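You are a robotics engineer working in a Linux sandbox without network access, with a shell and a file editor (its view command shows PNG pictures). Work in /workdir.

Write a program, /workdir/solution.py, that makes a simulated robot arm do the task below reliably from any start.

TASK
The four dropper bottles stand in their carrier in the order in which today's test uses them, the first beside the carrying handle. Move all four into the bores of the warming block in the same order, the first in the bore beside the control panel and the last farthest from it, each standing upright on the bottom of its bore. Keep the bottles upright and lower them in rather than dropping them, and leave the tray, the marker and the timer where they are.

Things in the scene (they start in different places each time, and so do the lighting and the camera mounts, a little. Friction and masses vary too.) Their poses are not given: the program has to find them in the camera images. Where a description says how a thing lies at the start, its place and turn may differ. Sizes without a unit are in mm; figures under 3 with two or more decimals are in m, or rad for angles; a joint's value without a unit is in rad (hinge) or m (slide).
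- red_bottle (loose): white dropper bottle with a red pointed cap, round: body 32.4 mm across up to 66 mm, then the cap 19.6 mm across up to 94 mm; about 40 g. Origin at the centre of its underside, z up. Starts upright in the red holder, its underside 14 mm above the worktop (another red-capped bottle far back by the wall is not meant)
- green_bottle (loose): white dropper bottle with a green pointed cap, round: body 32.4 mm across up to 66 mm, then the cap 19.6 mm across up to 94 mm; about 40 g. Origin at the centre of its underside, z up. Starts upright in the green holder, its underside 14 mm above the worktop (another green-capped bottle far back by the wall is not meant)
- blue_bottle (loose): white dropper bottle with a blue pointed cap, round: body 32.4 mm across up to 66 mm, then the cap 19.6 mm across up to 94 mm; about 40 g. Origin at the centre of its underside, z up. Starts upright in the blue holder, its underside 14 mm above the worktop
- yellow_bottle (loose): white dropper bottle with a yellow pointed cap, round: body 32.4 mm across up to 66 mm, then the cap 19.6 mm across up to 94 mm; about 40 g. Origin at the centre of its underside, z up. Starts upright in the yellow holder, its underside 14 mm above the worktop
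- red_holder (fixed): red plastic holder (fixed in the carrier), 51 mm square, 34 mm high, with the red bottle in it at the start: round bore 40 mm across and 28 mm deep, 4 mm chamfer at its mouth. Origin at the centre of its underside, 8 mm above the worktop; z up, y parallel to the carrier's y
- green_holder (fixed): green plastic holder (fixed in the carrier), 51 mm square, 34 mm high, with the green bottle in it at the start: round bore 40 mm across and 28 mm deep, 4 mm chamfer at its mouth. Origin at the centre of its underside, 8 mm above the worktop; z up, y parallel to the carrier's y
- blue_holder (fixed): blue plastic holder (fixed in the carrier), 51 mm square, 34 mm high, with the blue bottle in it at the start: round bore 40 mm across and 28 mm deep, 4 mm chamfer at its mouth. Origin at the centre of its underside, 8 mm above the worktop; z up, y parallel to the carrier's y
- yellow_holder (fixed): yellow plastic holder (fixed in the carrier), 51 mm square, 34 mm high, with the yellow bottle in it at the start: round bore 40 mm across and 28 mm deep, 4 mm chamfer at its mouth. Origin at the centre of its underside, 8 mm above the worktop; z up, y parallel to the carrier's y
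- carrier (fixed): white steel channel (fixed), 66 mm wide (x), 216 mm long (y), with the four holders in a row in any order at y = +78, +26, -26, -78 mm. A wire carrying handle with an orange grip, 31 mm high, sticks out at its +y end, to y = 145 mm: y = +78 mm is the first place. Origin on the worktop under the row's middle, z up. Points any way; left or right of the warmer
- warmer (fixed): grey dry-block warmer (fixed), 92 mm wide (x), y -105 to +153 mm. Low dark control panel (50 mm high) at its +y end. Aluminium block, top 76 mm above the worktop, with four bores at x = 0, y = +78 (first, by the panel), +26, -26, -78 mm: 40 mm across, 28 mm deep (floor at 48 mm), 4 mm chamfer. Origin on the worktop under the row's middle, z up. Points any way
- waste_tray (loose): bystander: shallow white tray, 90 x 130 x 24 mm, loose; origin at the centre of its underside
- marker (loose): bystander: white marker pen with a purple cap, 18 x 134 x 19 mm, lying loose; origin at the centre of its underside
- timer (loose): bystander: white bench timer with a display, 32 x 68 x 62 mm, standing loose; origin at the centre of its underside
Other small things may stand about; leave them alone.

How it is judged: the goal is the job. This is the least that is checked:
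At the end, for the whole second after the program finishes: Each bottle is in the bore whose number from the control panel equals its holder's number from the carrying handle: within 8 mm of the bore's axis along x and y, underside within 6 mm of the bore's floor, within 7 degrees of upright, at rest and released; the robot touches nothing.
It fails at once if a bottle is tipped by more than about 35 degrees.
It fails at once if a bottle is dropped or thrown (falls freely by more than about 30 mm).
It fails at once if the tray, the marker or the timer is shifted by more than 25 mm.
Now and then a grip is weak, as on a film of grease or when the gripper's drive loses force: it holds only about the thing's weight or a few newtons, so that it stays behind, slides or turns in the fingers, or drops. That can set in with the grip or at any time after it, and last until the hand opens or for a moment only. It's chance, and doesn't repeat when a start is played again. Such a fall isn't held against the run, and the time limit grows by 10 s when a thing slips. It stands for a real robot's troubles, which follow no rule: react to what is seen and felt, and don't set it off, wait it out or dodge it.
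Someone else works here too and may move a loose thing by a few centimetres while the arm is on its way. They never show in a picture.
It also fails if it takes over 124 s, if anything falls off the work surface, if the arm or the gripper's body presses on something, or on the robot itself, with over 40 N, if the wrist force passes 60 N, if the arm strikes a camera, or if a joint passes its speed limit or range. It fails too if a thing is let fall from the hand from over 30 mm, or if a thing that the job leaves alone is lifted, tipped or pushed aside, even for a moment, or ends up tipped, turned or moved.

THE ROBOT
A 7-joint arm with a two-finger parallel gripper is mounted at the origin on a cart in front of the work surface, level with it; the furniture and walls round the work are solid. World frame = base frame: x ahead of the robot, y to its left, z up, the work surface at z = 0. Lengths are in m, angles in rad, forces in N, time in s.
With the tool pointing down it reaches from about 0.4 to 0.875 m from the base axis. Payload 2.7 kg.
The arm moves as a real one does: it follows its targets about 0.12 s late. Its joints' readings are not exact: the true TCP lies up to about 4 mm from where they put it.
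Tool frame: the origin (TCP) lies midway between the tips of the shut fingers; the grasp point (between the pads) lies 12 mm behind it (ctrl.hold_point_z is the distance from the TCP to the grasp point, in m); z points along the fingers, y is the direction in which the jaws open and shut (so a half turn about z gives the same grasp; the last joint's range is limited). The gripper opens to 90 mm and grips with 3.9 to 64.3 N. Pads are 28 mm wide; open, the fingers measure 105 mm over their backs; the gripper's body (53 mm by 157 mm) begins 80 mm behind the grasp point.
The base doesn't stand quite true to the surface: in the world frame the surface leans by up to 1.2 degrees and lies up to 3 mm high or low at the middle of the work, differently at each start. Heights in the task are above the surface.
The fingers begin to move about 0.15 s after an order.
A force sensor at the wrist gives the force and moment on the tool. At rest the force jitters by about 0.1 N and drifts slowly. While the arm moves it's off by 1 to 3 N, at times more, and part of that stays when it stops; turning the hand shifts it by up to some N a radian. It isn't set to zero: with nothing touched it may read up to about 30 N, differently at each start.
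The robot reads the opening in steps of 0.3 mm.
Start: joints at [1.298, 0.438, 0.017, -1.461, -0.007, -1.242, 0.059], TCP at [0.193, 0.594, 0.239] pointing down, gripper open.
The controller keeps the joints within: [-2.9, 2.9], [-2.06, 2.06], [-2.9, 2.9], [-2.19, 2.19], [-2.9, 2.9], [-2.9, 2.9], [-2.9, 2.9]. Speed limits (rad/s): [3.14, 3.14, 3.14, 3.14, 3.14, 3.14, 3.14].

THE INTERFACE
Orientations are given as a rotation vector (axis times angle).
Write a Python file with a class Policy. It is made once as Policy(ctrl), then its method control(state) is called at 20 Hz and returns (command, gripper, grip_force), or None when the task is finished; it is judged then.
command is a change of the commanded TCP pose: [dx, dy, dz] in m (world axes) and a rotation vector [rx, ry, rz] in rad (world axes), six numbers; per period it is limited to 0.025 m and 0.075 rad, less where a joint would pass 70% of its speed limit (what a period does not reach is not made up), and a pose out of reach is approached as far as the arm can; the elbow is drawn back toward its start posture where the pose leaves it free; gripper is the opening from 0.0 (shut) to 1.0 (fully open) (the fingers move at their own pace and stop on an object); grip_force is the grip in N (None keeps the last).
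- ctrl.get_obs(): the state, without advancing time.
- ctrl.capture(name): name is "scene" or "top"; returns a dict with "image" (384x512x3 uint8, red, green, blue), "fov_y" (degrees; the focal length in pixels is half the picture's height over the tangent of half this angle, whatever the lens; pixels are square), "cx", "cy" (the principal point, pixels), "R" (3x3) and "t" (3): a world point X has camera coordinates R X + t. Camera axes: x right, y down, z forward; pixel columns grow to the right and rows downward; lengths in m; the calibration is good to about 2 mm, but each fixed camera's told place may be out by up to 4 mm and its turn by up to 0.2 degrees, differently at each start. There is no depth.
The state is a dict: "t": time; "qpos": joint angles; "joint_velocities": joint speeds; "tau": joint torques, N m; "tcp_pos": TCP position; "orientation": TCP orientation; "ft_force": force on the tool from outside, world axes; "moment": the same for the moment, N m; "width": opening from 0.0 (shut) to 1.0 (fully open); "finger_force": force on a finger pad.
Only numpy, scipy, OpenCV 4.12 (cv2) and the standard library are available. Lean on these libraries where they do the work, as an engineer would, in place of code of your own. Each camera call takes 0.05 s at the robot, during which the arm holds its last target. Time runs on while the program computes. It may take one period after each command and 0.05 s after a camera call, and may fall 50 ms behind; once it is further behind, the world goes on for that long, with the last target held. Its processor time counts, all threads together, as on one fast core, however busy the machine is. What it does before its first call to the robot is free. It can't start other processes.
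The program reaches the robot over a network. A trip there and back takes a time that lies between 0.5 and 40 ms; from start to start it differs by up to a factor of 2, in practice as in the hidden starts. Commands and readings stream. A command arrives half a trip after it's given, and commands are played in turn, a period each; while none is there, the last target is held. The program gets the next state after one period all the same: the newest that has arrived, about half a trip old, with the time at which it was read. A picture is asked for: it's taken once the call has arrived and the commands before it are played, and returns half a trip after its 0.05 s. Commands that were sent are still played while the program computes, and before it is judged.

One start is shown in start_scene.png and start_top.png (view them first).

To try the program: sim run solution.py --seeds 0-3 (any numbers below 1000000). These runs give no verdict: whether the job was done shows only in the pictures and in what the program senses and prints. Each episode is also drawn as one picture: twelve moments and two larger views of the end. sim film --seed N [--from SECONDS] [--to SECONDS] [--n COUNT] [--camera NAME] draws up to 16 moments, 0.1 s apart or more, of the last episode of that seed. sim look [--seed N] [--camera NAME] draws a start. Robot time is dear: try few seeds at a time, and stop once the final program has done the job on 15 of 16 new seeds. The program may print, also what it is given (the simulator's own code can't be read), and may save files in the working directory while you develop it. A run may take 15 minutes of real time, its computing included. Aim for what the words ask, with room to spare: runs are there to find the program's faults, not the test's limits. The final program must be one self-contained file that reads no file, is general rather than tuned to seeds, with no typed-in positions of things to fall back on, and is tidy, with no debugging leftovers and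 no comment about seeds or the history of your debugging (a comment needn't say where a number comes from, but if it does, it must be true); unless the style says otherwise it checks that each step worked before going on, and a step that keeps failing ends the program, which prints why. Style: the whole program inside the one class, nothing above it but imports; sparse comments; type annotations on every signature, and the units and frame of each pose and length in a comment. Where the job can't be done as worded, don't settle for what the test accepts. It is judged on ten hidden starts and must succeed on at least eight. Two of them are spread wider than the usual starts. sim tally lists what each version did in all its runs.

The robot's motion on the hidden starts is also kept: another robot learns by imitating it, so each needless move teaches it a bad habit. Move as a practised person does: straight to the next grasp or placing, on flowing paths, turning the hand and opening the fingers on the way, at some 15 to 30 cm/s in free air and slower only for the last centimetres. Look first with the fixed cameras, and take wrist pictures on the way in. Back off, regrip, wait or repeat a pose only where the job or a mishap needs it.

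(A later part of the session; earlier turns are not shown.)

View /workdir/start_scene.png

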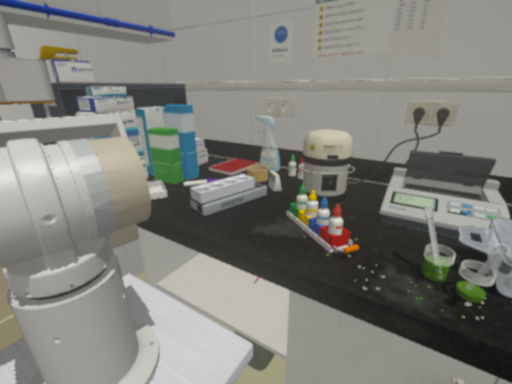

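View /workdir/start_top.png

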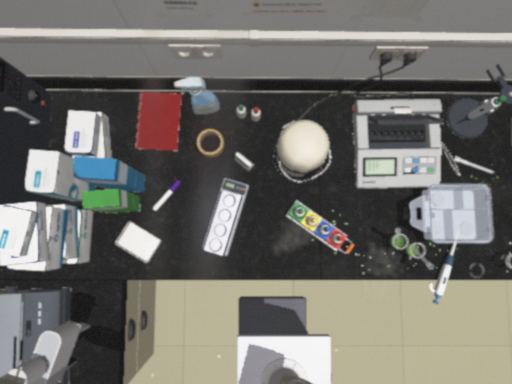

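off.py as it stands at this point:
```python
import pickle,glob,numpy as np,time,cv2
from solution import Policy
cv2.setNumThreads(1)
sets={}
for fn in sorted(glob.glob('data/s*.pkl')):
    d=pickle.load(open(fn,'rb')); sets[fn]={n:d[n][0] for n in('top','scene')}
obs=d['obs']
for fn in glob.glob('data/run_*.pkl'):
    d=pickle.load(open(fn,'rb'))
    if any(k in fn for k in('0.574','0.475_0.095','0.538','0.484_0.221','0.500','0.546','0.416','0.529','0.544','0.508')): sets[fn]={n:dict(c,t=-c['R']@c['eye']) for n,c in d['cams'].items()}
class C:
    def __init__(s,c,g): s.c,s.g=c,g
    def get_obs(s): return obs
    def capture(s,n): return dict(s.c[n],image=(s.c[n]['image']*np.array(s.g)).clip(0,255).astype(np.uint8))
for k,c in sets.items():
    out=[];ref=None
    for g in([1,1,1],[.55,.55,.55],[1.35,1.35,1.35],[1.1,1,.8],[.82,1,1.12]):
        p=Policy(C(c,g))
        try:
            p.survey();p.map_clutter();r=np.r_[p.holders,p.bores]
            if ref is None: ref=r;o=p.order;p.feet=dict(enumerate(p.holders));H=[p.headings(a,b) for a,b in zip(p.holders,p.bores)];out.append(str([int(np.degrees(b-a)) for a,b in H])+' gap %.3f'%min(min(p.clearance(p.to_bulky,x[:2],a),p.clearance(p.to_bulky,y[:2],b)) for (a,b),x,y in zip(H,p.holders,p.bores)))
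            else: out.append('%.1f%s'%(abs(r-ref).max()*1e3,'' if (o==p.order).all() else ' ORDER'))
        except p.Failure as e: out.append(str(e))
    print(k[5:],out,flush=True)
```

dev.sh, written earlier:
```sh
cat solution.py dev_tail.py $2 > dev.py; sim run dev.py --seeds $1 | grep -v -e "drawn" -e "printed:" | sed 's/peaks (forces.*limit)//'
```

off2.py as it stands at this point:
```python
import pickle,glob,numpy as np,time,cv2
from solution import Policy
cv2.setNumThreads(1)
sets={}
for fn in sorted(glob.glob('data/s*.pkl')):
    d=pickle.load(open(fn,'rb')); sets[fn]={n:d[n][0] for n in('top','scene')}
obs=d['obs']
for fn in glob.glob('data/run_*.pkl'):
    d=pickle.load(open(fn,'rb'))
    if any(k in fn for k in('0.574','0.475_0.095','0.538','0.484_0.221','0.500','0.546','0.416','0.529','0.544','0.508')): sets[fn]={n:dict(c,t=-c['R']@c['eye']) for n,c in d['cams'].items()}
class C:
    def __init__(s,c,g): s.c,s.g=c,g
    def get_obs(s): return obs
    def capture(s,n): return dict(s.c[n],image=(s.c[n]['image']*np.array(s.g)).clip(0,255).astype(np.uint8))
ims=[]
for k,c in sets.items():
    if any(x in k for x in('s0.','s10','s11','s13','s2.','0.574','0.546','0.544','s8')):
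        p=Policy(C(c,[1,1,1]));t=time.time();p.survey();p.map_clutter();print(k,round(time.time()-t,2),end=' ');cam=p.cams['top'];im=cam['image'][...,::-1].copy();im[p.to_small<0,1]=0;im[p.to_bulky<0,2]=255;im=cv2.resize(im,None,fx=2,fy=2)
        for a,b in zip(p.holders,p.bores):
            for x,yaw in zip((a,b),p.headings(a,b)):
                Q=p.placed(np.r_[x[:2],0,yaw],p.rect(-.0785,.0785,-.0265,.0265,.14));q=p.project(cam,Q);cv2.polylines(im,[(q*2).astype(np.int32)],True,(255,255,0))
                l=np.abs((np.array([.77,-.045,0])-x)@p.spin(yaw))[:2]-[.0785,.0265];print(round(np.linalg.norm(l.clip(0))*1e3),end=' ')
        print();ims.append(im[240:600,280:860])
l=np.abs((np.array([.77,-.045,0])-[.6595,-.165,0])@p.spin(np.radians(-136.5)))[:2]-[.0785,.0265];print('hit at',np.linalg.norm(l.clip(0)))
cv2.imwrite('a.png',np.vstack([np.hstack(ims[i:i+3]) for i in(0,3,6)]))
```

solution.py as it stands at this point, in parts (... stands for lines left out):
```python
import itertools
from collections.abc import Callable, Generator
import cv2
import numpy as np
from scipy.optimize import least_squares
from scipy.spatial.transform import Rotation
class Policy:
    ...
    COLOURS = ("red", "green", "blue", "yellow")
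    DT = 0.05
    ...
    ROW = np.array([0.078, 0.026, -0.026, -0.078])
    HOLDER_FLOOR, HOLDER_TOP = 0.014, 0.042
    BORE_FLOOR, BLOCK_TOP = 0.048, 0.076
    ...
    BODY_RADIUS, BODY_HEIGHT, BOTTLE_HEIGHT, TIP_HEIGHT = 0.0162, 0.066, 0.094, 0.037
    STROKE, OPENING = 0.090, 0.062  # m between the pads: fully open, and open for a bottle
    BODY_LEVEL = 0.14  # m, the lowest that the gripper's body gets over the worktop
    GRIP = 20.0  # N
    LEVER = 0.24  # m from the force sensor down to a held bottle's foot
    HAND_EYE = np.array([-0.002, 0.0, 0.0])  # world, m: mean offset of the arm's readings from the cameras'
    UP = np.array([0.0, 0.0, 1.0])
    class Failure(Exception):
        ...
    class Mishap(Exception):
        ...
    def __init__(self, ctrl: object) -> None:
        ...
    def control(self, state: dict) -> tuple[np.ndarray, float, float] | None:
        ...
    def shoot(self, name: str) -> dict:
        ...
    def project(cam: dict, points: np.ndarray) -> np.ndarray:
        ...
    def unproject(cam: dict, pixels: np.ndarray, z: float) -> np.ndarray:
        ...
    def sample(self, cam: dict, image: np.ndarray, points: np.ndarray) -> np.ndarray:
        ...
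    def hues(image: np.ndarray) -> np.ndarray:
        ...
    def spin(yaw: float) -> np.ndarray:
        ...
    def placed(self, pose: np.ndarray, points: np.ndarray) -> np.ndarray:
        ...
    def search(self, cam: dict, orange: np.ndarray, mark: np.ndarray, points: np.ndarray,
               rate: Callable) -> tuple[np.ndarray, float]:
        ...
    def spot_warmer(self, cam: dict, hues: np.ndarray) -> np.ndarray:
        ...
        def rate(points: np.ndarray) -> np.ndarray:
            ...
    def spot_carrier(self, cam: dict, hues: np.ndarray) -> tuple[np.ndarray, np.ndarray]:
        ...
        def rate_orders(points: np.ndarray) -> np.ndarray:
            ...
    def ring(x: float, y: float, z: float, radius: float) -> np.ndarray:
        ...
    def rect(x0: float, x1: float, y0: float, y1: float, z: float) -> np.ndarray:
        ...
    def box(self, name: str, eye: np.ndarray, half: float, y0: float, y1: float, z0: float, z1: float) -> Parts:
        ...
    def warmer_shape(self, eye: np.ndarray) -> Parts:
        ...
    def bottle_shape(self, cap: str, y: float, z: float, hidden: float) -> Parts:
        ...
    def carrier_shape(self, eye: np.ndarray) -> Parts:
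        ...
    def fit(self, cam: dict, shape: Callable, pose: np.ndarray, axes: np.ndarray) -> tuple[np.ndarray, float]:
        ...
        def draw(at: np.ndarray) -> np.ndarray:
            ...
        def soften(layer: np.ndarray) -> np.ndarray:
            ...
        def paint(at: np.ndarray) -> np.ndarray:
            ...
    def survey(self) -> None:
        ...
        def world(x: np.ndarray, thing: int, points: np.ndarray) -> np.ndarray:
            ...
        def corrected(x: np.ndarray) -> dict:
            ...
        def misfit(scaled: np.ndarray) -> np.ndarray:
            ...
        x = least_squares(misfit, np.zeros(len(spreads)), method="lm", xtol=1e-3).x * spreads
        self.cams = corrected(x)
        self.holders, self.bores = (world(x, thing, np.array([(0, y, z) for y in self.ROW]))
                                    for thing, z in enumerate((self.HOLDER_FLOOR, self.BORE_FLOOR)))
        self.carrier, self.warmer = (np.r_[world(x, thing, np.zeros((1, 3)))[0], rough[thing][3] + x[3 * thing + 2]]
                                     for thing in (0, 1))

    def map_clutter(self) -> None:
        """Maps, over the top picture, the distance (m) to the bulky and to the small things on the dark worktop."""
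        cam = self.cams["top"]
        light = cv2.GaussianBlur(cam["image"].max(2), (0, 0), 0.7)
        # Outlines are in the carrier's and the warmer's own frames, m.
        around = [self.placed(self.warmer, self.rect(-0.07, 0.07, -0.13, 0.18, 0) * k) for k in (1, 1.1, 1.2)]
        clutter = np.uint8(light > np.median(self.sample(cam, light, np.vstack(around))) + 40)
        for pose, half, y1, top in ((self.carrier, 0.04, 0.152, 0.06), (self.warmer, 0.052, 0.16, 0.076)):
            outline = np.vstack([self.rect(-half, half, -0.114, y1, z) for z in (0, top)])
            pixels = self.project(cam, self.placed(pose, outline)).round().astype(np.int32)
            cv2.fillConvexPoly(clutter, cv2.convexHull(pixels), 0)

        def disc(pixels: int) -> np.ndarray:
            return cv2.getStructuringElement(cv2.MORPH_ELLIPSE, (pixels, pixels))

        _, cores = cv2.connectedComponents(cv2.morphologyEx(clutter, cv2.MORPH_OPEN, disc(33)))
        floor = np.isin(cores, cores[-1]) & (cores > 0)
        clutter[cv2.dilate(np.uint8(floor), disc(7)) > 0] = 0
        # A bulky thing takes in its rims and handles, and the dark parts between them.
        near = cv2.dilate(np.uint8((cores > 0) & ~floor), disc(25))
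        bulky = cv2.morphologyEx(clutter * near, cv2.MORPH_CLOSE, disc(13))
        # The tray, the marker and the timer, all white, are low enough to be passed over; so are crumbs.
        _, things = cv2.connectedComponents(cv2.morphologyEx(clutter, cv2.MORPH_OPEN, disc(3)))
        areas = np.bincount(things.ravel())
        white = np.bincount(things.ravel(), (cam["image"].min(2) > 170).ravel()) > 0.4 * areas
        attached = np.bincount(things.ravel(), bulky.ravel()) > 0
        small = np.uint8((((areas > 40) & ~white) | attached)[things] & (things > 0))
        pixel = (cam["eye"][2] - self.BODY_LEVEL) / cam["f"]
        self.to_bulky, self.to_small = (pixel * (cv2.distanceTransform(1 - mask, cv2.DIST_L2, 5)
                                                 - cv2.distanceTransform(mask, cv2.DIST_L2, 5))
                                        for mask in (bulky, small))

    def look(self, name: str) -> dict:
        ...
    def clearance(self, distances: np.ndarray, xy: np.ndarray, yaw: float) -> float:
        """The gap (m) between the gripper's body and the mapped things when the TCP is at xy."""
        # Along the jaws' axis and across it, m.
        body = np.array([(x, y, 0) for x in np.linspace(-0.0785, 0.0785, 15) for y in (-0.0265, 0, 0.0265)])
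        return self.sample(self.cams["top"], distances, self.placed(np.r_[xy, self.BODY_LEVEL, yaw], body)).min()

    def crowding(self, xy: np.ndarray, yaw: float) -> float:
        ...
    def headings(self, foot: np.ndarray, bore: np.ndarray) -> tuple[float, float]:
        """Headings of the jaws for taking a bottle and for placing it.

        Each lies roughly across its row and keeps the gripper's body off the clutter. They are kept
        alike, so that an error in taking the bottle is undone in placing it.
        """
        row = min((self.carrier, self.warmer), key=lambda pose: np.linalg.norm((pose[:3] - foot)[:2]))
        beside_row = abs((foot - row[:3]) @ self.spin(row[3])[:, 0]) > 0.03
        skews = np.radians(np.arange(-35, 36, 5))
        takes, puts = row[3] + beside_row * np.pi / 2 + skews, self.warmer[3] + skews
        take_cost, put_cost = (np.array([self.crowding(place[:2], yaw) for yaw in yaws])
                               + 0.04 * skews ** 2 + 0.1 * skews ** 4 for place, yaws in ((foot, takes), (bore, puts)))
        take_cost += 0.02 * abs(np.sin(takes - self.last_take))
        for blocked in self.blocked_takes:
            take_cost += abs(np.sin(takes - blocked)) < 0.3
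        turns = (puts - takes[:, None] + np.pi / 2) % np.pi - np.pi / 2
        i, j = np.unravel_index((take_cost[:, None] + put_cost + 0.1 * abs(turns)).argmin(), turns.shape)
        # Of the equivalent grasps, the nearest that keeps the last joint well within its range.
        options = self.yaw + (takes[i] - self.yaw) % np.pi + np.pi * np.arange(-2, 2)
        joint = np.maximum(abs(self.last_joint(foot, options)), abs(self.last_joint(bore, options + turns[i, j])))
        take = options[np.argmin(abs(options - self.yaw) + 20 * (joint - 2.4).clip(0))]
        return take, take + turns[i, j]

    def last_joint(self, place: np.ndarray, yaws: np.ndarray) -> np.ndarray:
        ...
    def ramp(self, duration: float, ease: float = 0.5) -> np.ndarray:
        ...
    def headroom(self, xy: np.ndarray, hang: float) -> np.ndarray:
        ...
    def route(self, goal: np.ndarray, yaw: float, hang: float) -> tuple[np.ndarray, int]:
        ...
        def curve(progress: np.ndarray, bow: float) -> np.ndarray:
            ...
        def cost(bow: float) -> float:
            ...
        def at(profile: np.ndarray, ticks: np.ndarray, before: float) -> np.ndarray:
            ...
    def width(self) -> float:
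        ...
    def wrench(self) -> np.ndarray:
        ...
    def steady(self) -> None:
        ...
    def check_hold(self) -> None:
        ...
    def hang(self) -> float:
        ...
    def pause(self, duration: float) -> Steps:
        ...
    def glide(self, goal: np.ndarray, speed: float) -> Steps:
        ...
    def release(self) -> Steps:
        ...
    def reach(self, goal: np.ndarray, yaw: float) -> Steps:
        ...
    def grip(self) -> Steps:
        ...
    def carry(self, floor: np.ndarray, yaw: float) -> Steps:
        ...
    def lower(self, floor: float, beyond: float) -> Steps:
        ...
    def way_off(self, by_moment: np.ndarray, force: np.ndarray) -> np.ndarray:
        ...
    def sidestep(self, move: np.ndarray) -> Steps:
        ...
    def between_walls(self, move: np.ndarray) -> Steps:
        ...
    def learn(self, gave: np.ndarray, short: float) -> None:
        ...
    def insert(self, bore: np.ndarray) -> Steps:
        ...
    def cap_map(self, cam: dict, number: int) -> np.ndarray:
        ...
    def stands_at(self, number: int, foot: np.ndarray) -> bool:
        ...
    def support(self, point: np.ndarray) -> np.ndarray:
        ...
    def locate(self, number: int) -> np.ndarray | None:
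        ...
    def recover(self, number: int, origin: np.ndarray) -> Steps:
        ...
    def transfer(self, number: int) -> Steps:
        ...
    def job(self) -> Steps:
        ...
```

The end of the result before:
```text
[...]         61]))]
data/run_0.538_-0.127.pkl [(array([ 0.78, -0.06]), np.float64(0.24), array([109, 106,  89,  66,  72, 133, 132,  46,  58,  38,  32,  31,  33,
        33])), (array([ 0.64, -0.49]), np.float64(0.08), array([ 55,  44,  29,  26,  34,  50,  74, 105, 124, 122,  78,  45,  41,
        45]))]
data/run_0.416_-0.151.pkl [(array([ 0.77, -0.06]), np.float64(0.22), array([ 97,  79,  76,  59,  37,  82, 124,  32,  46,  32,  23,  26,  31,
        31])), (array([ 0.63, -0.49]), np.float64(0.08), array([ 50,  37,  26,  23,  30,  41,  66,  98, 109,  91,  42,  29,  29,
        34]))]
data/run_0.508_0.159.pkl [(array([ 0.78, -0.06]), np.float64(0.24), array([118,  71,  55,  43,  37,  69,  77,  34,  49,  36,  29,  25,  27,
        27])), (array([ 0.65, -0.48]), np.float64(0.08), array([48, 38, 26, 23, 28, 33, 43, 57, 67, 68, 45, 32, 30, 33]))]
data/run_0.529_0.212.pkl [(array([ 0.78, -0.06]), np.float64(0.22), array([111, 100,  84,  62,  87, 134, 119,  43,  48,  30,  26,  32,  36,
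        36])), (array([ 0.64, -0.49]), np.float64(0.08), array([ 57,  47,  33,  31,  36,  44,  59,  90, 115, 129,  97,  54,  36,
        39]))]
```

```bash
cd /workdir; python3 - <<'E'
import pickle,numpy as np
d=pickle.load(open('data/run_0.621_0.178.pkl','rb'));s=[x for x in d['log'] if x['tag'].endswith('grip')][0];print('v3 skew',np.degrees((s['yaw']-d['carrier'][3]+np.pi/2)%np.pi-np.pi/2),s['tcp_pos'])
s=open('solution.py').read()
def rep(a,b):
    global s
    assert s.count(a)==1,a
    s=s.replace(a,b)
def block(a,b,new):
    global s
    i=s.index(a);j=s.index(b,i) if b else len(s);s=s[:i]+new+s[j:]
block("        _, cores = cv2.conn","        pixel = (cam",'''        _, blobs = cv2.connectedComponents(cv2.morphologyEx(clutter, cv2.MORPH_OPEN, disc(7)))
        floor = np.isin(blobs, blobs[-1]) & (blobs > 0)
        clutter[cv2.dilate(np.uint8(floor), disc(5)) > 0] = 0
        count, cores = cv2.connectedComponents(cv2.morphologyEx(clutter, cv2.MORPH_OPEN, disc(33)))
        bulky = np.zeros_like(clutter)
        for core in range(1, count):
            # A bulky thing takes in its rims and handles, and the dark parts between them.
            whole = clutter * cv2.dilate(np.uint8(cores == core), disc(25))
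            if self.is_low(cores == core):
                clutter[whole > 0] = 0
            else:
                bulky |= cv2.morphologyEx(whole, cv2.MORPH_CLOSE, disc(13))
        # The tray, the marker and the timer, all white, are low enough to be passed over; so are crumbs.
        _, things = cv2.connectedComponents(cv2.morphologyEx(clutter, cv2.MORPH_OPEN, disc(3)))
        areas = np.bincount(things.ravel())
        white = np.bincount(things.ravel(), (cam["image"].min(2) > 160).ravel()) > 0.3 * areas
        attached = np.bincount(things.ravel(), bulky.ravel()) > 0
        small = np.uint8((((areas > 40) & ~white) | attached)[things] & (things > 0))
''')
rep("    def map_clutter(",'''    def is_low(self, region: np.ndarray) -> bool:
        """Whether both cameras agree best on the colours of a region of the top picture if it lies low."""
        top, scene = self.cams["top"], self.cams["scene"]
        v, u = (index[::5] for index in np.nonzero(cv2.erode(np.uint8(region), np.ones((7, 7)))))
        heights = np.arange(0.02, 0.3, 0.02)
        colours = np.float32([top["image"][v, u]] + [
            self.sample(scene, scene["image"], self.unproject(top, np.c_[u, v], z)) for z in heights])
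        colours /= colours.sum(-1, keepdims=True) + 30
        errors = abs(colours[1:] - colours[0]).mean((1, 2))
        return errors[heights < 0.11].min() < 0.95 * errors[heights > 0.11].min()

    def map_clutter(''')
rep("np.arange(-35, 36, 5)","np.arange(-40, 41, 5)")
rep("+ 0.04 * skews ** 2 + 0.1 * skews ** 4 for","+ 0.04 * skews ** 2 + 0.4 * skews ** 6 for")
rep('''        # Along the jaws' axis and across it, m.
        body = np.array([(x, y, 0) for x in np.linspace(-0.0785, 0.0785, 15) for y in (-0.0265, 0, 0.0265)])
        return self.sample(self.cams["top"], distances, self.placed(np.r_[xy, self.BODY_LEVEL, yaw], body)).min()
''','''        # From above the body is a line along the jaws' axis, thickened to its rounded outline.
        line = self.placed(np.r_[xy, self.BODY_LEVEL, yaw], np.outer(np.linspace(-0.052, 0.052, 15), [1, 0, 0]))
        return self.sample(self.cams["top"], distances, line).min() - 0.0265
''')
open('solution.py','w').write(s)
E
sed -i 's/-\[.0785,.0265\];print(round(np.linalg.norm(l.clip(0))\*1e3)/-[.052,0];print(round(np.linalg.norm(l.clip(0))*1e3-26.5)/' off2.py
OPENBLAS_NUM_THREADS=1 python3 off.py;OPENBLAS_NUM_THREADS=1 python3 off2.py
```

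View /workdir/a.png

```text
v3 skew -35.000000000000014 [ 0.65837233 -0.16464533  0.05229924]
s0.pkl ['[-53, 26, 26, 26] gap 0.073', '0.3', '0.9', '0.2', '0.1']
s1.pkl ['[1, 1, 1, 1] gap 0.079', '0.3', '0.3', '0.1', '0.3']
s10.pkl ['[4, 14, 14, 14] gap 0.004', '0.5', '0.7', '0.4', '0.2']
s11.pkl ['[1, 1, 1, 1] gap 0.026', '1.2', '0.6', '0.1', '0.3']
s12.pkl ['[2, 2, 2, 2] gap 0.097', '0.3', '1.0', '0.1', '0.2']
s13.pkl ['[32, 32, 32, 32] gap 0.139', '0.1', '0.4', '0.1', '0.1']
s2.pkl ['[1, 1, 1, 1] gap 0.041', '0.6', '0.6', '0.1', '0.3']
s3.pkl ['[-1, -1, -1, -1] gap 0.036', '0.5', '1.4', '0.3', '0.2']
s4.pkl ['[-1, -1, -1, -1] gap 0.107', '0.1', '0.7', '0.2', '0.1']
s5.pkl ['[-36, -36, -36, -36] gap 0.041', '0.5', '1.4', '0.1', '0.5']
s6.pkl ['[-1, -1, -1, -1] gap 0.079', '0.3', '1.0', '0.1', '0.2']
s7.pkl ['[-1, -1, -1, -1] gap 0.058', '1.1', '0.9', '0.1', '0.2']
s8.pkl ['[0, 0, 0, 0] gap 0.124', '0.2', '1.0', '0.1', '0.1']
s9.pkl ['[0, 0, 0, 0] gap 0.048', '0.2', '0.8', '0.2', '0.2']
run_0.574_-0.154.pkl ['[-1, -1, -1, -1] gap 0.023', '0.3', '0.8', '0.1', '0.4']
run_0.544_-0.092.pkl ['[11, 11, 11, 11] gap 0.025', '0.1', '0.9', '0.1', '0.2']
run_0.500_-0.081.pkl ['[-2, -2, -2, -2] gap 0.072', '0.6', '1.1', '0.2', '0.3']
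run_0.546_-0.217.pkl ['[1, 1, 1, 1] gap 0.076', '0.5', '0.8', '0.1', '0.1']
run_0.475_0.095.pkl ['[-16, -16, -16, -16] gap 0.120', '0.2', '0.2', '0.1', '0.1']
run_0.484_0.221.pkl ['[32, 32, 32, 32] gap 0.055', '0.1', '0.4', '0.2', '0.2']
run_0.538_-0.127.pkl ['[2, 2, 2, 2] gap 0.027', '0.6', '0.8', '0.2', '0.3']
run_0.416_-0.151.pkl ['[1, 1, 1, 1] gap 0.140', '0.6', '0.6', '0.1', '0.2']
run_0.508_0.159.pkl ['[2, 2, 2, 2] gap 0.061', '0.8', '0.6', '0.1', '0.4']
run_0.529_0.212.pkl ['[-1, -1, -1, -1] gap 0.100', '0.2', '0.9', '0.1', '0.3']
data/s0.pkl 0.77 296 300 226 294 196 257 175 226 
data/s10.pkl 1.01 107 220 126 202 163 196 206 201 
data/s11.pkl 0.55 186 204 157 254 141 305 139 356 
data/s13.pkl 0.98 396 280 419 265 447 259 478 263 
data/s2.pkl 1.19 275 136 248 198 239 249 240 300 
data/s8.pkl 0.81 375 284 326 288 278 301 229 322 
data/run_0.574_-0.154.pkl 0.66 215 261 198 214 194 168 201 126 
data/run_0.544_-0.092.pkl 0.75 453 276 404 229 354 182 306 135 
data/run_0.546_-0.217.pkl 0.66 347 187 399 201 451 225 503 257 
hit at 0.0842564170801083
```

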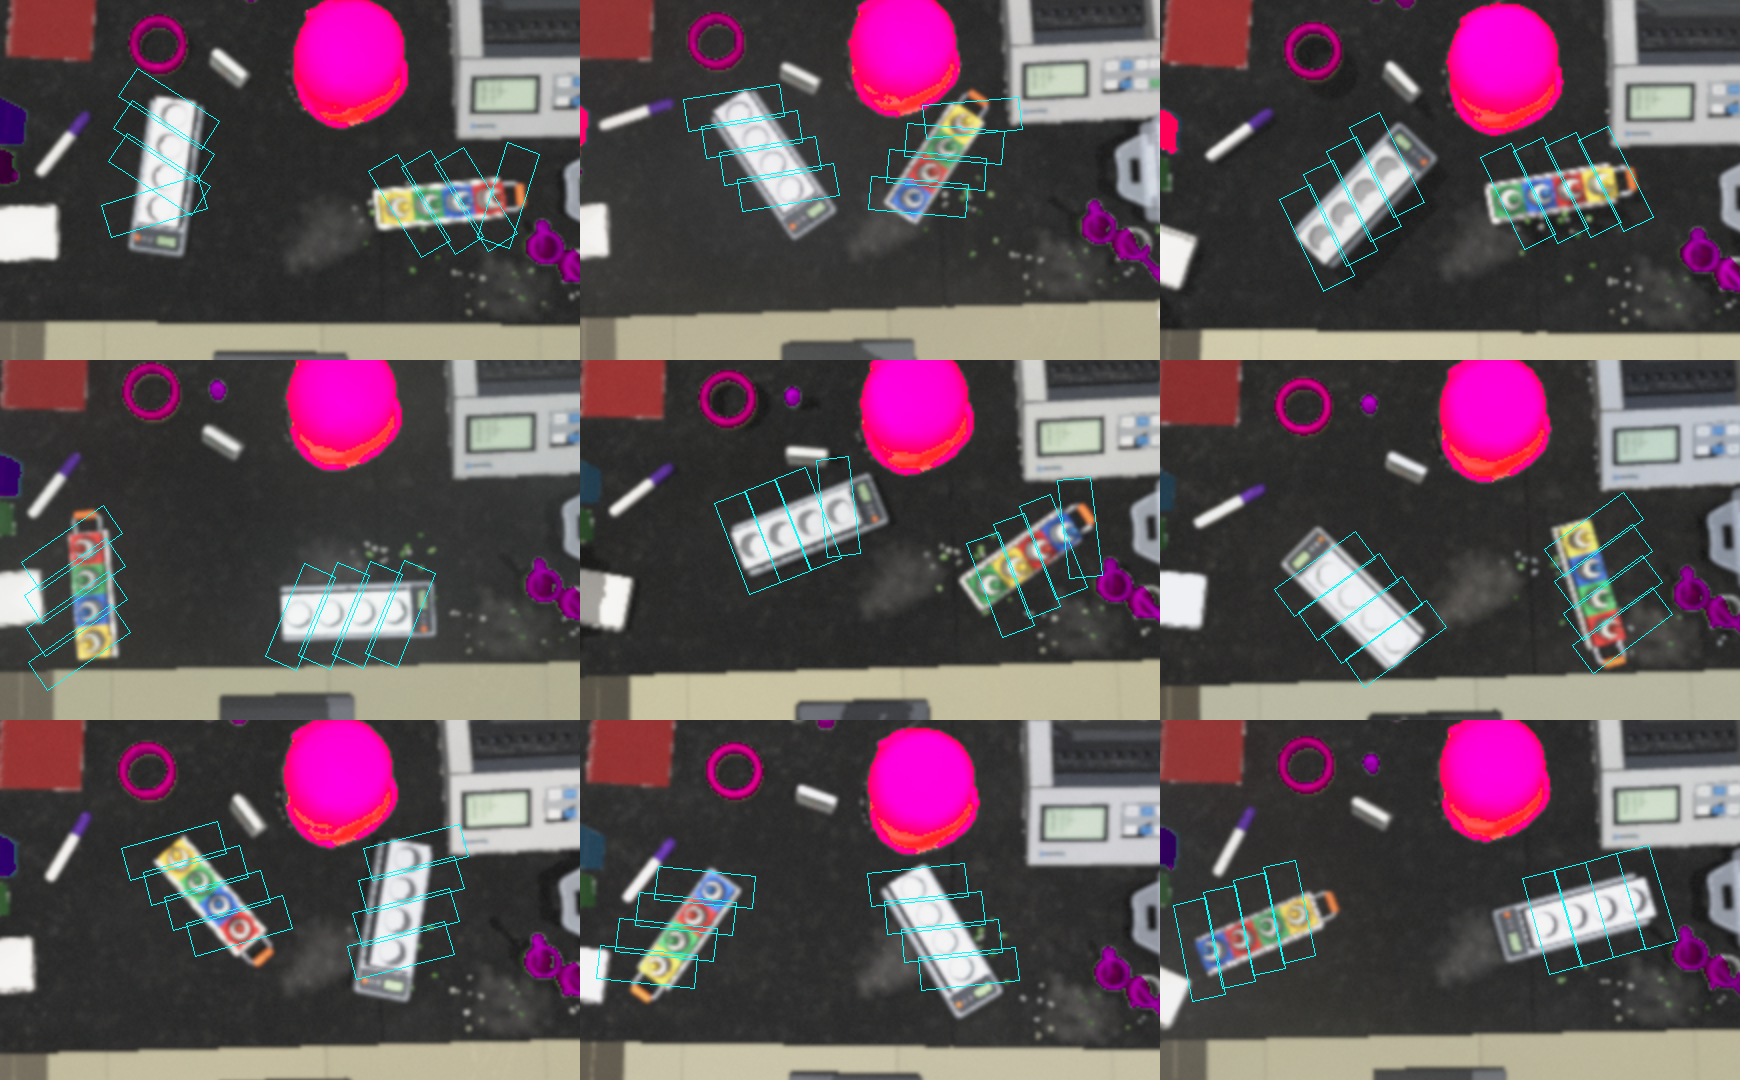

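```bash
cd /workdir; sh dev.sh 10-10; sh dev.sh 14-14; python3 -m pyflakes solution.py 2>&1 | head; awk 'length>120' solution.py; sed -n 1,90p solution.py
```

```text
seed 10: ran (39.8 s, 0.71 s of it while the program computed)
  : {'wrist_N': 12.89, 'joint_speed': 0.18}
    Weak grip on the yellow bottle: gripping it anew
    Weak grip on the blue bottle: gripping it anew
    All four bottles are in the warmer
    run_0.619_0.179
      grip t=5.2 err [-0.9  0.5 -3.5] press 1 rub 0.2  lower 0 t=5.9 0.50s end [ 103.5 -300.5  -34.6] lat 0.1 up 0.5 w 32.4 ff 8
       transfer/glide t=6.8
      grip t=7.0 err [ 0.2 -0.   0.5] press 0 rub 0.4  lower 0 t=9.7 1.70s end [ 0.5 -0.   0. ] lat 0.9 up 7.1 w 32.1 ff 20
      grip t=14.3 err [ 0.2  0.5 -0.8] press 6 rub 2.4  lower 1 t=16.9 1.90s end [ 0.4  0.  -1. ] lat 1.0 up 7.2 w 32.1 ff 20
      grip t=21.8 err [ 0.4  0.7 -0.3] press 6 rub 3.2  lower 2 t=24.3 2.10s end [ 0.5  0.  -2.1] lat 1.2 up 7.0 w 32.1 ff 20
      grip t=29.4 err [0.5 1.1 0. ] press 2 rub 0.7  lower 0 t=30.2 1.50s end [ -22.5 -208.7  -32.5] lat 5.1 up 12.2 w 32.1 ff 5
       transfer/glide t=32.1
      grip t=32.4 err [ 1.2 -0.1  0.5] press 1 rub 0.5  lower 3 t=35.0 2.15s end [ 1.4  0.2 -3.2] lat 0.3 up 3.7 w 32.1 ff 20
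1 run
seed 14: ran (33.28 s, 0.5 s of it while the program computed)
  : {'wrist_N': 19.73, 'joint_speed': 0.17}
    All four bottles are in the warmer
    run_0.572_-0.154
      grip t=3.9 err [-0.4  0.1 -1.9] press 4 rub 2.0  lower 0 t=6.3 1.70s end [-0.1 -0.3  0.4] lat 1.6 up 9.7 w 32.1 ff 20
      grip t=11.0 err [0.5 0.4 0.3] press 1 rub 4.9  lower 1 t=13.5 1.75s end [ 0.6 -0.2  0.5] lat 1.5 up 9.7 w 32.1 ff 20
      grip t=18.3 err [0.5 0.1 0.3] press 1 rub 4.4  lower 2 t=21.0 1.70s end [ 0.5 -0.   0.7] lat 1.3 up 6.7 w 32.1 ff 20
      grip t=25.9 err [ 0.4 -0.2  0.2] press 1 rub 3.8  lower 3 t=28.7 1.90s end [ 0.3 -0.1  0.9] lat 1.2 up 7.8 w 32.1 ff 20
1 run
            return 2 * (0.01 - np.array(gaps)).clip(0).sum() + abs(bow) + 3 * (0.39 - np.linalg.norm(xy, axis=1)).clip(0).max()
import itertools
from collections.abc import Callable, Generator

import cv2
import numpy as np
from scipy.optimize import least_squares
from scipy.spatial.transform import Rotation


class Policy:
    """Moves four dropper bottles, in order, from their carrier into the warming block.

    Lengths are in m, angles in rad, forces in N, times in s. Points are in the world frame
    unless noted. A pose is (x, y, z, yaw) in the world frame.
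    """

    Steps = Generator[None, None, object]
    Parts = list[tuple[str, np.ndarray]]

    COLOURS = ("red", "green", "blue", "yellow")
    DT = 0.05
    # Carrier or warmer frame, m.
    ROW = np.array([0.078, 0.026, -0.026, -0.078])
    HOLDER_FLOOR, HOLDER_TOP = 0.014, 0.042
    BORE_FLOOR, BLOCK_TOP = 0.048, 0.076
    # Bottle frame, m; TIP_HEIGHT is where the fingertips hold it.
    BODY_RADIUS, BODY_HEIGHT, BOTTLE_HEIGHT, TIP_HEIGHT = 0.0162, 0.066, 0.094, 0.037
    STROKE, OPENING = 0.090, 0.062  # m between the pads: fully open, and open for a bottle
    BODY_LEVEL = 0.14  # m, the lowest that the gripper's body gets over the worktop
    GRIP = 20.0  # N
    LEVER = 0.24  # m from the force sensor down to a held bottle's foot
    HAND_EYE = np.array([-0.002, 0.0, 0.0])  # world, m: mean offset of the arm's readings from the cameras'
    UP = np.array([0.0, 0.0, 1.0])

    class Failure(Exception):
        """The job cannot go on."""

    class Mishap(Exception):
        """A bottle is not where it should be, and has to be looked for."""

    def __init__(self, ctrl: object) -> None:
        self.ctrl = ctrl
        self.state = ctrl.get_obs()
        self.sent_pos = np.array(self.state["tcp_pos"])
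        self.sent_turn = Rotation.from_rotvec(self.state["orientation"])
        jaws = self.sent_turn.apply([0, 1, 0])
        # The target of the hand, which points down: TCP (world, m) and heading of the jaws' axis (rad).
        self.pos, self.yaw = self.sent_pos.copy(), float(np.arctan2(jaws[1], jaws[0]))
        self.opening = self.STROKE
        self.last_take, self.blocked_takes = self.yaw, []  # headings, rad
        self.hold = self.TIP_HEIGHT  # m from the TCP down to the foot of the bottle, as it was gripped
        self.trim = np.zeros(3)  # world, m: makes up for friction in the joints
        self.trail = [self.pos] * 5  # the last targets; the arm is about at the oldest
        # World, m: where holders and bores were felt to be, less where they were seen.
        self.holder_shift, self.bore_shift = np.zeros(3), np.zeros(3)
        self.bore_felt = False
        self.script = self.job()

    def control(self, state: dict) -> tuple[np.ndarray, float, float] | None:
        self.state = state
        try:
            next(self.script)
        except StopIteration:
            return None
        except self.Failure as failure:
            print(f"Stopped: {failure}")
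            return None
        self.trail = self.trail[1:] + [self.pos.copy()]
        move = self.pos + self.trim - self.sent_pos
        attitude = Rotation.from_matrix(self.spin(self.yaw) @ [[0, 1, 0], [1, 0, 0], [0, 0, -1]])
        turn = (attitude * self.sent_turn.inv()).as_rotvec()
        move *= min(1.0, 0.024 / (np.linalg.norm(move) + 1e-9))
        turn *= min(1.0, 0.07 / (np.linalg.norm(turn) + 1e-9))
        self.sent_pos = self.sent_pos + move
        self.sent_turn = Rotation.from_rotvec(turn) * self.sent_turn
        return np.r_[move, turn], self.opening / self.STROKE, self.GRIP

    # ---------------------------------------------------------------- cameras

    def shoot(self, name: str) -> dict:
        """A picture with its focal length "f" (px) and the camera's place "eye" (world, m)."""
        cam = dict(self.ctrl.capture(name))
        cam["f"] = cam["image"].shape[0] / 2 / np.tan(np.radians(cam["fov_y"] / 2))
        cam["centre"] = np.array([cam["cx"], cam["cy"]])
        cam["eye"] = self.HAND_EYE - cam["R"].T @ cam["t"]
        return cam

    @staticmethod
    def project(cam: dict, points: np.ndarray) -> np.ndarray:
        local = (points - cam["eye"]) @ cam["R"].T
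```

```bash
cd /workdir; python3 - <<'E'
s=open('solution.py').read()
a="            return 2 * (0.01 - np.array(gaps)).clip(0).sum() + abs(bow) + 3 * (0.39 - np.linalg.norm(xy, axis=1)).clip(0).max()\n"
assert a in s
s=s.replace(a,"            too_near_base = max(0.39 - np.linalg.norm(xy, axis=1).min(), 0)\n            return abs(bow) + 2 * (0.01 - np.array(gaps)).clip(0).sum() + 3 * too_near_base\n")
open('solution.py','w').write(s)
E
cat > ends.py <<'E'
import cv2,numpy as np,re,sys
ims=[]
for seed,fn in re.findall(r'seed (\d+) drawn, picture: (\S+)',open(sys.argv[1]).read()):
    im=cv2.imread(fn);t=cv2.resize(im[850:1010,160:460],None,fx=1.5,fy=1.5);s=cv2.resize(im[835:995,750:1050],None,fx=1.5,fy=1.5,interpolation=cv2.INTER_CUBIC)
    a=cv2.convertScaleAbs(np.hstack([t,s]),alpha=1.3);cv2.putText(a,seed,(5,20),0,.7,(0,255,255),2);ims.append(a)
if len(ims)%2: ims.append(ims[0]*0)
cv2.imwrite('a.png',np.vstack([np.hstack(ims[i:i+2]) for i in range(0,len(ims),2)]))
E
sim run solution.py --seeds 100-107 > f1.txt; grep -v -e drawn -e printed: f1.txt | sed 's/peaks (forces.*limit)//'; python3 ends.py f1.txt
```

View /workdir/a.png

```text
seed 100: ran (40.01 s, 1.34 s of it while the program computed)
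  : {'wrist_N': 10.64, 'joint_speed': 0.24}
    All four bottles are in the warmer
seed 101: ran (35.76 s, 1.02 s of it while the program computed)
  : {'wrist_N': 25.54, 'joint_speed': 0.27}
    All four bottles are in the warmer
seed 102: ran (34.91 s, 0.82 s of it while the program computed)
  : {'wrist_N': 20.71, 'joint_speed': 0.37}
    All four bottles are in the warmer
seed 103: ran (33.77 s, 1.44 s of it while the program computed)
  : {'wrist_N': 24.14, 'joint_speed': 0.18}
    All four bottles are in the warmer
seed 104: ran (37.9 s, 0.63 s of it while the program computed)
  : {'wrist_N': 9.98, 'joint_speed': 0.3}
    Looking for the red bottle: it was not felt to settle as expected
    All four bottles are in the warmer
seed 105: ran (35.76 s, 1.02 s of it while the program computed)
  : {'wrist_N': 15.05, 'joint_speed': 0.33}
    All four bottles are in the warmer
seed 106: ran (35.48 s, 0.62 s of it while the program computed)
  : {'wrist_N': 17.2, 'joint_speed': 0.35}
    Looking for the red bottle: it was not felt to settle as expected
    All four bottles are in the warmer
seed 107: ran (37.26 s, 0.68 s of it while the program computed)
  : {'wrist_N': 25.3, 'joint_speed': 0.35}
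    All four bottles are in the warmer
8 run
```

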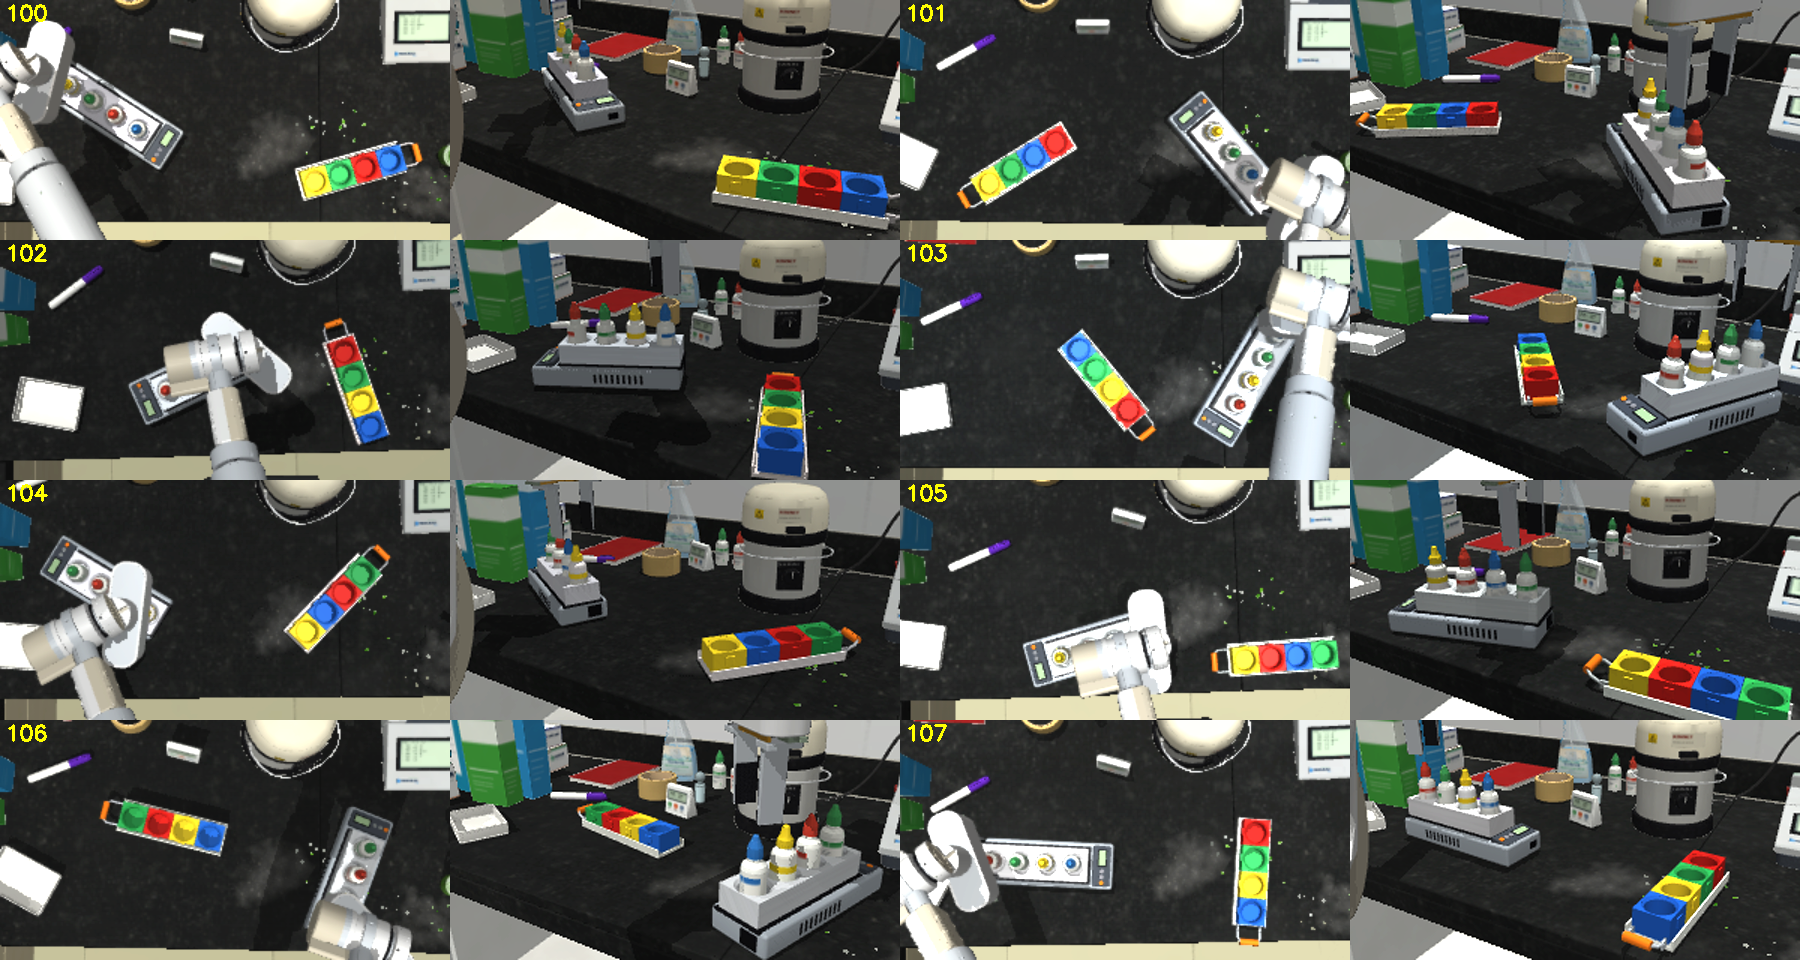

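```bash
cd /workdir; sim run solution.py --seeds 108-115 > f2.txt; grep -v -e drawn -e printed: f2.txt | sed 's/peaks (forces.*limit)//'; python3 ends.py f2.txt; sim tally
```

View /workdir/a.png

```text
seed 108: ran (36.01 s, 1.64 s of it while the program computed)
  : {'wrist_N': 16.82, 'joint_speed': 0.23}
    All four bottles are in the warmer
seed 109: ran (33.47 s, 0.97 s of it while the program computed)
  : {'wrist_N': 12.1, 'joint_speed': 0.21}
    All four bottles are in the warmer
seed 110: ran (36.13 s, 0.97 s of it while the program computed)
  : {'wrist_N': 16.19, 'joint_speed': 0.26}
    All four bottles are in the warmer
seed 111: ran (40.25 s, 2.1 s of it while the program computed)
  : {'wrist_N': 15.01, 'joint_speed': 0.29}
    All four bottles are in the warmer
seed 112: ran (36.88 s, 0.81 s of it while the program computed)
  : {'wrist_N': 14.23, 'joint_speed': 0.43}
    Weak grip on the red bottle: gripping it anew
    All four bottles are in the warmer
seed 113: ran (38.73 s, 0.77 s of it while the program computed)
  : {'wrist_N': 15.75, 'joint_speed': 0.25}
    All four bottles are in the warmer
seed 114: ran (37.96 s, 0.71 s of it while the program computed)
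  : {'wrist_N': 23.44, 'joint_speed': 0.44}
    All four bottles are in the warmer
seed 115: ran (33.26 s, 0.78 s of it while the program computed)
  : {'wrist_N': 26.4, 'joint_speed': 0.23}
    All four bottles are in the warmer
8 run
version 1, grab.py: 14 runs, on seeds 0-13; peak wrist force 0 N, highest fall 0 mm, largest shift of a thing to be left alone 1 mm
version 2, exp.py: 2 runs, on seeds 0-1; peak wrist force 34 N, highest fall 0 mm, largest shift of a thing to be left alone 0 mm
version 3, dev.py: 10 runs, on seeds 2-11; peak wrist force 29 N, highest fall 0 mm, largest shift of a thing to be left alone 0 mm
version 4, dev.py: 8 runs, on seeds 12-19; peak wrist force 51 N, highest fall 0 mm, largest shift of a thing to be left alone 0 mm
version 5, dev.py: 6 runs, on seeds 13,18-22; peak wrist force 27 N, highest fall 1 mm, largest shift of a thing to be left alone 0 mm
version 6, dev.py: 1 runs, on seeds 21; peak wrist force 15 N, highest fall 0 mm, largest shift of a thing to be left alone 0 mm
version 7, dev.py: 3 runs, on seeds 3-5; peak wrist force 27 N, highest fall 111 mm, largest shift of a thing to be left alone 0 mm
version 8, dev.py: 2 runs, on seeds 7-8; peak wrist force 51 N, highest fall 33 mm, largest shift of a thing to be left alone 0 mm
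version 9, dev.py: 1 runs, on seeds 21; peak wrist force 18 N, highest fall 5 mm, largest shift of a thing to be left alone 0 mm
version 10, dev.py: 2 runs, on seeds 10,23; peak wrist force 39 N, highest fall 0 mm, largest shift of a thing to be left alone 0 mm
version 11, dev.py: 2 runs, on seeds 10,14; peak wrist force 20 N, highest fall 0 mm, largest shift of a thing to be left alone 0 mm
version 12, solution.py as it stands: 16 runs, on seeds 100-115; peak wrist force 26 N, highest fall 0 mm, largest shift of a thing to be left alone 0 mm
```

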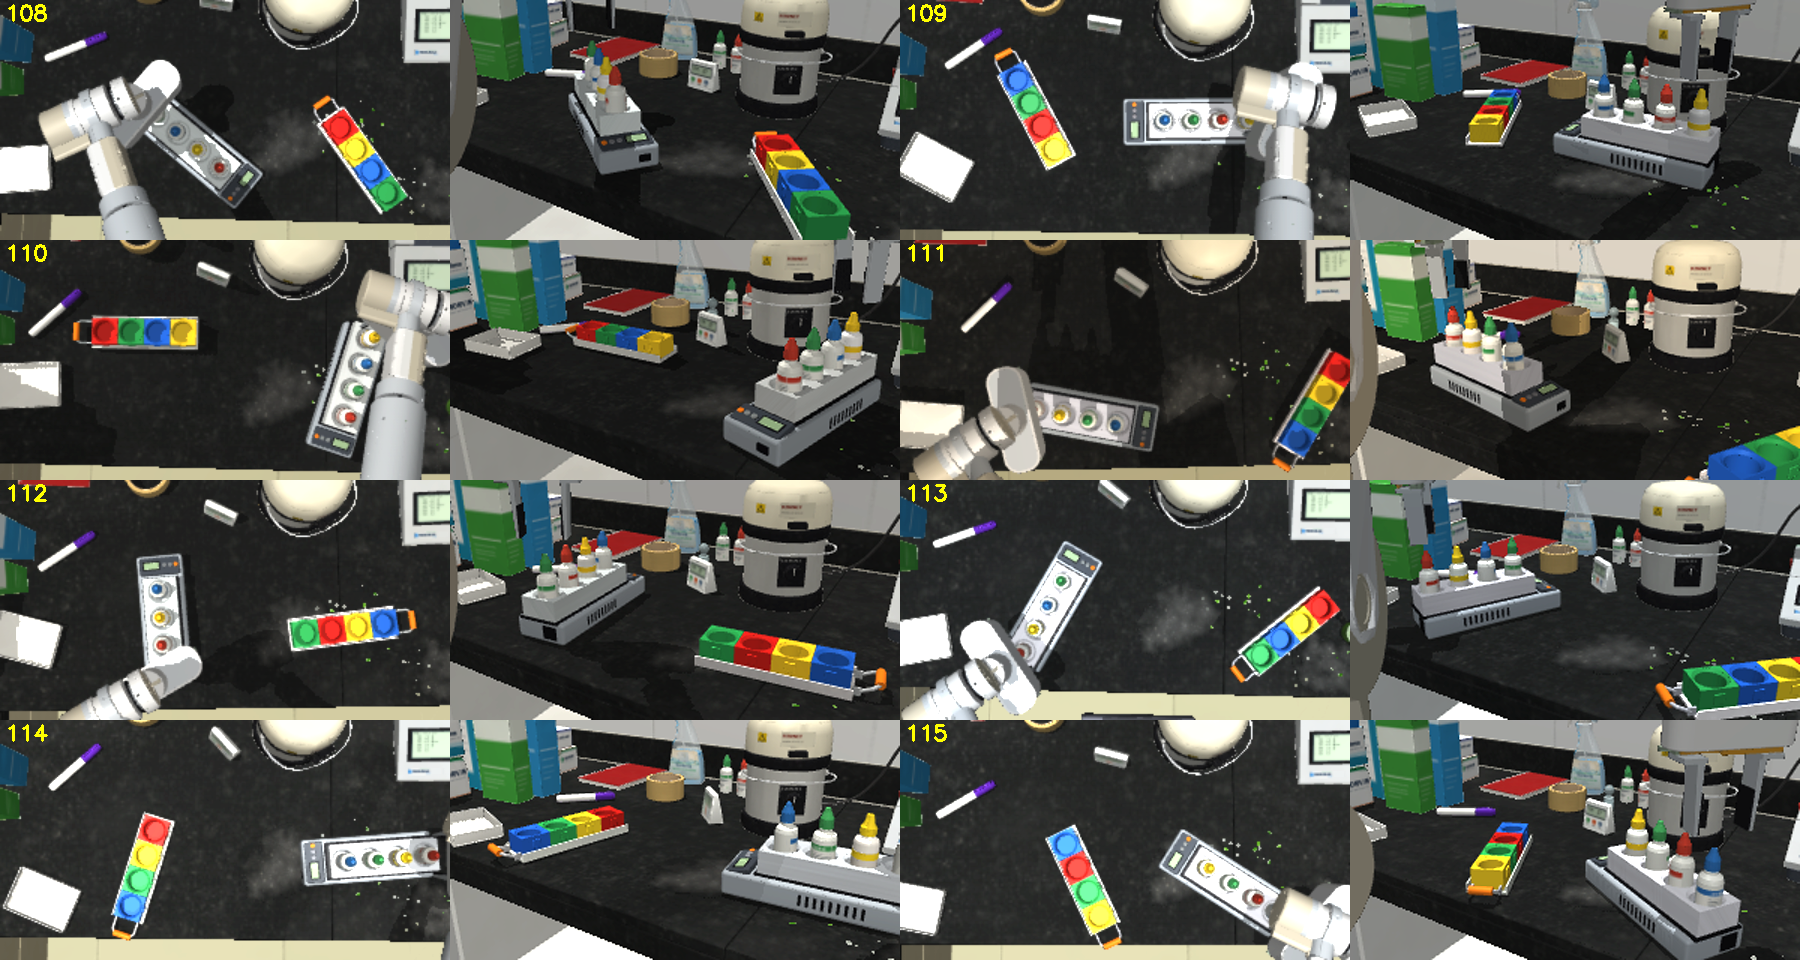

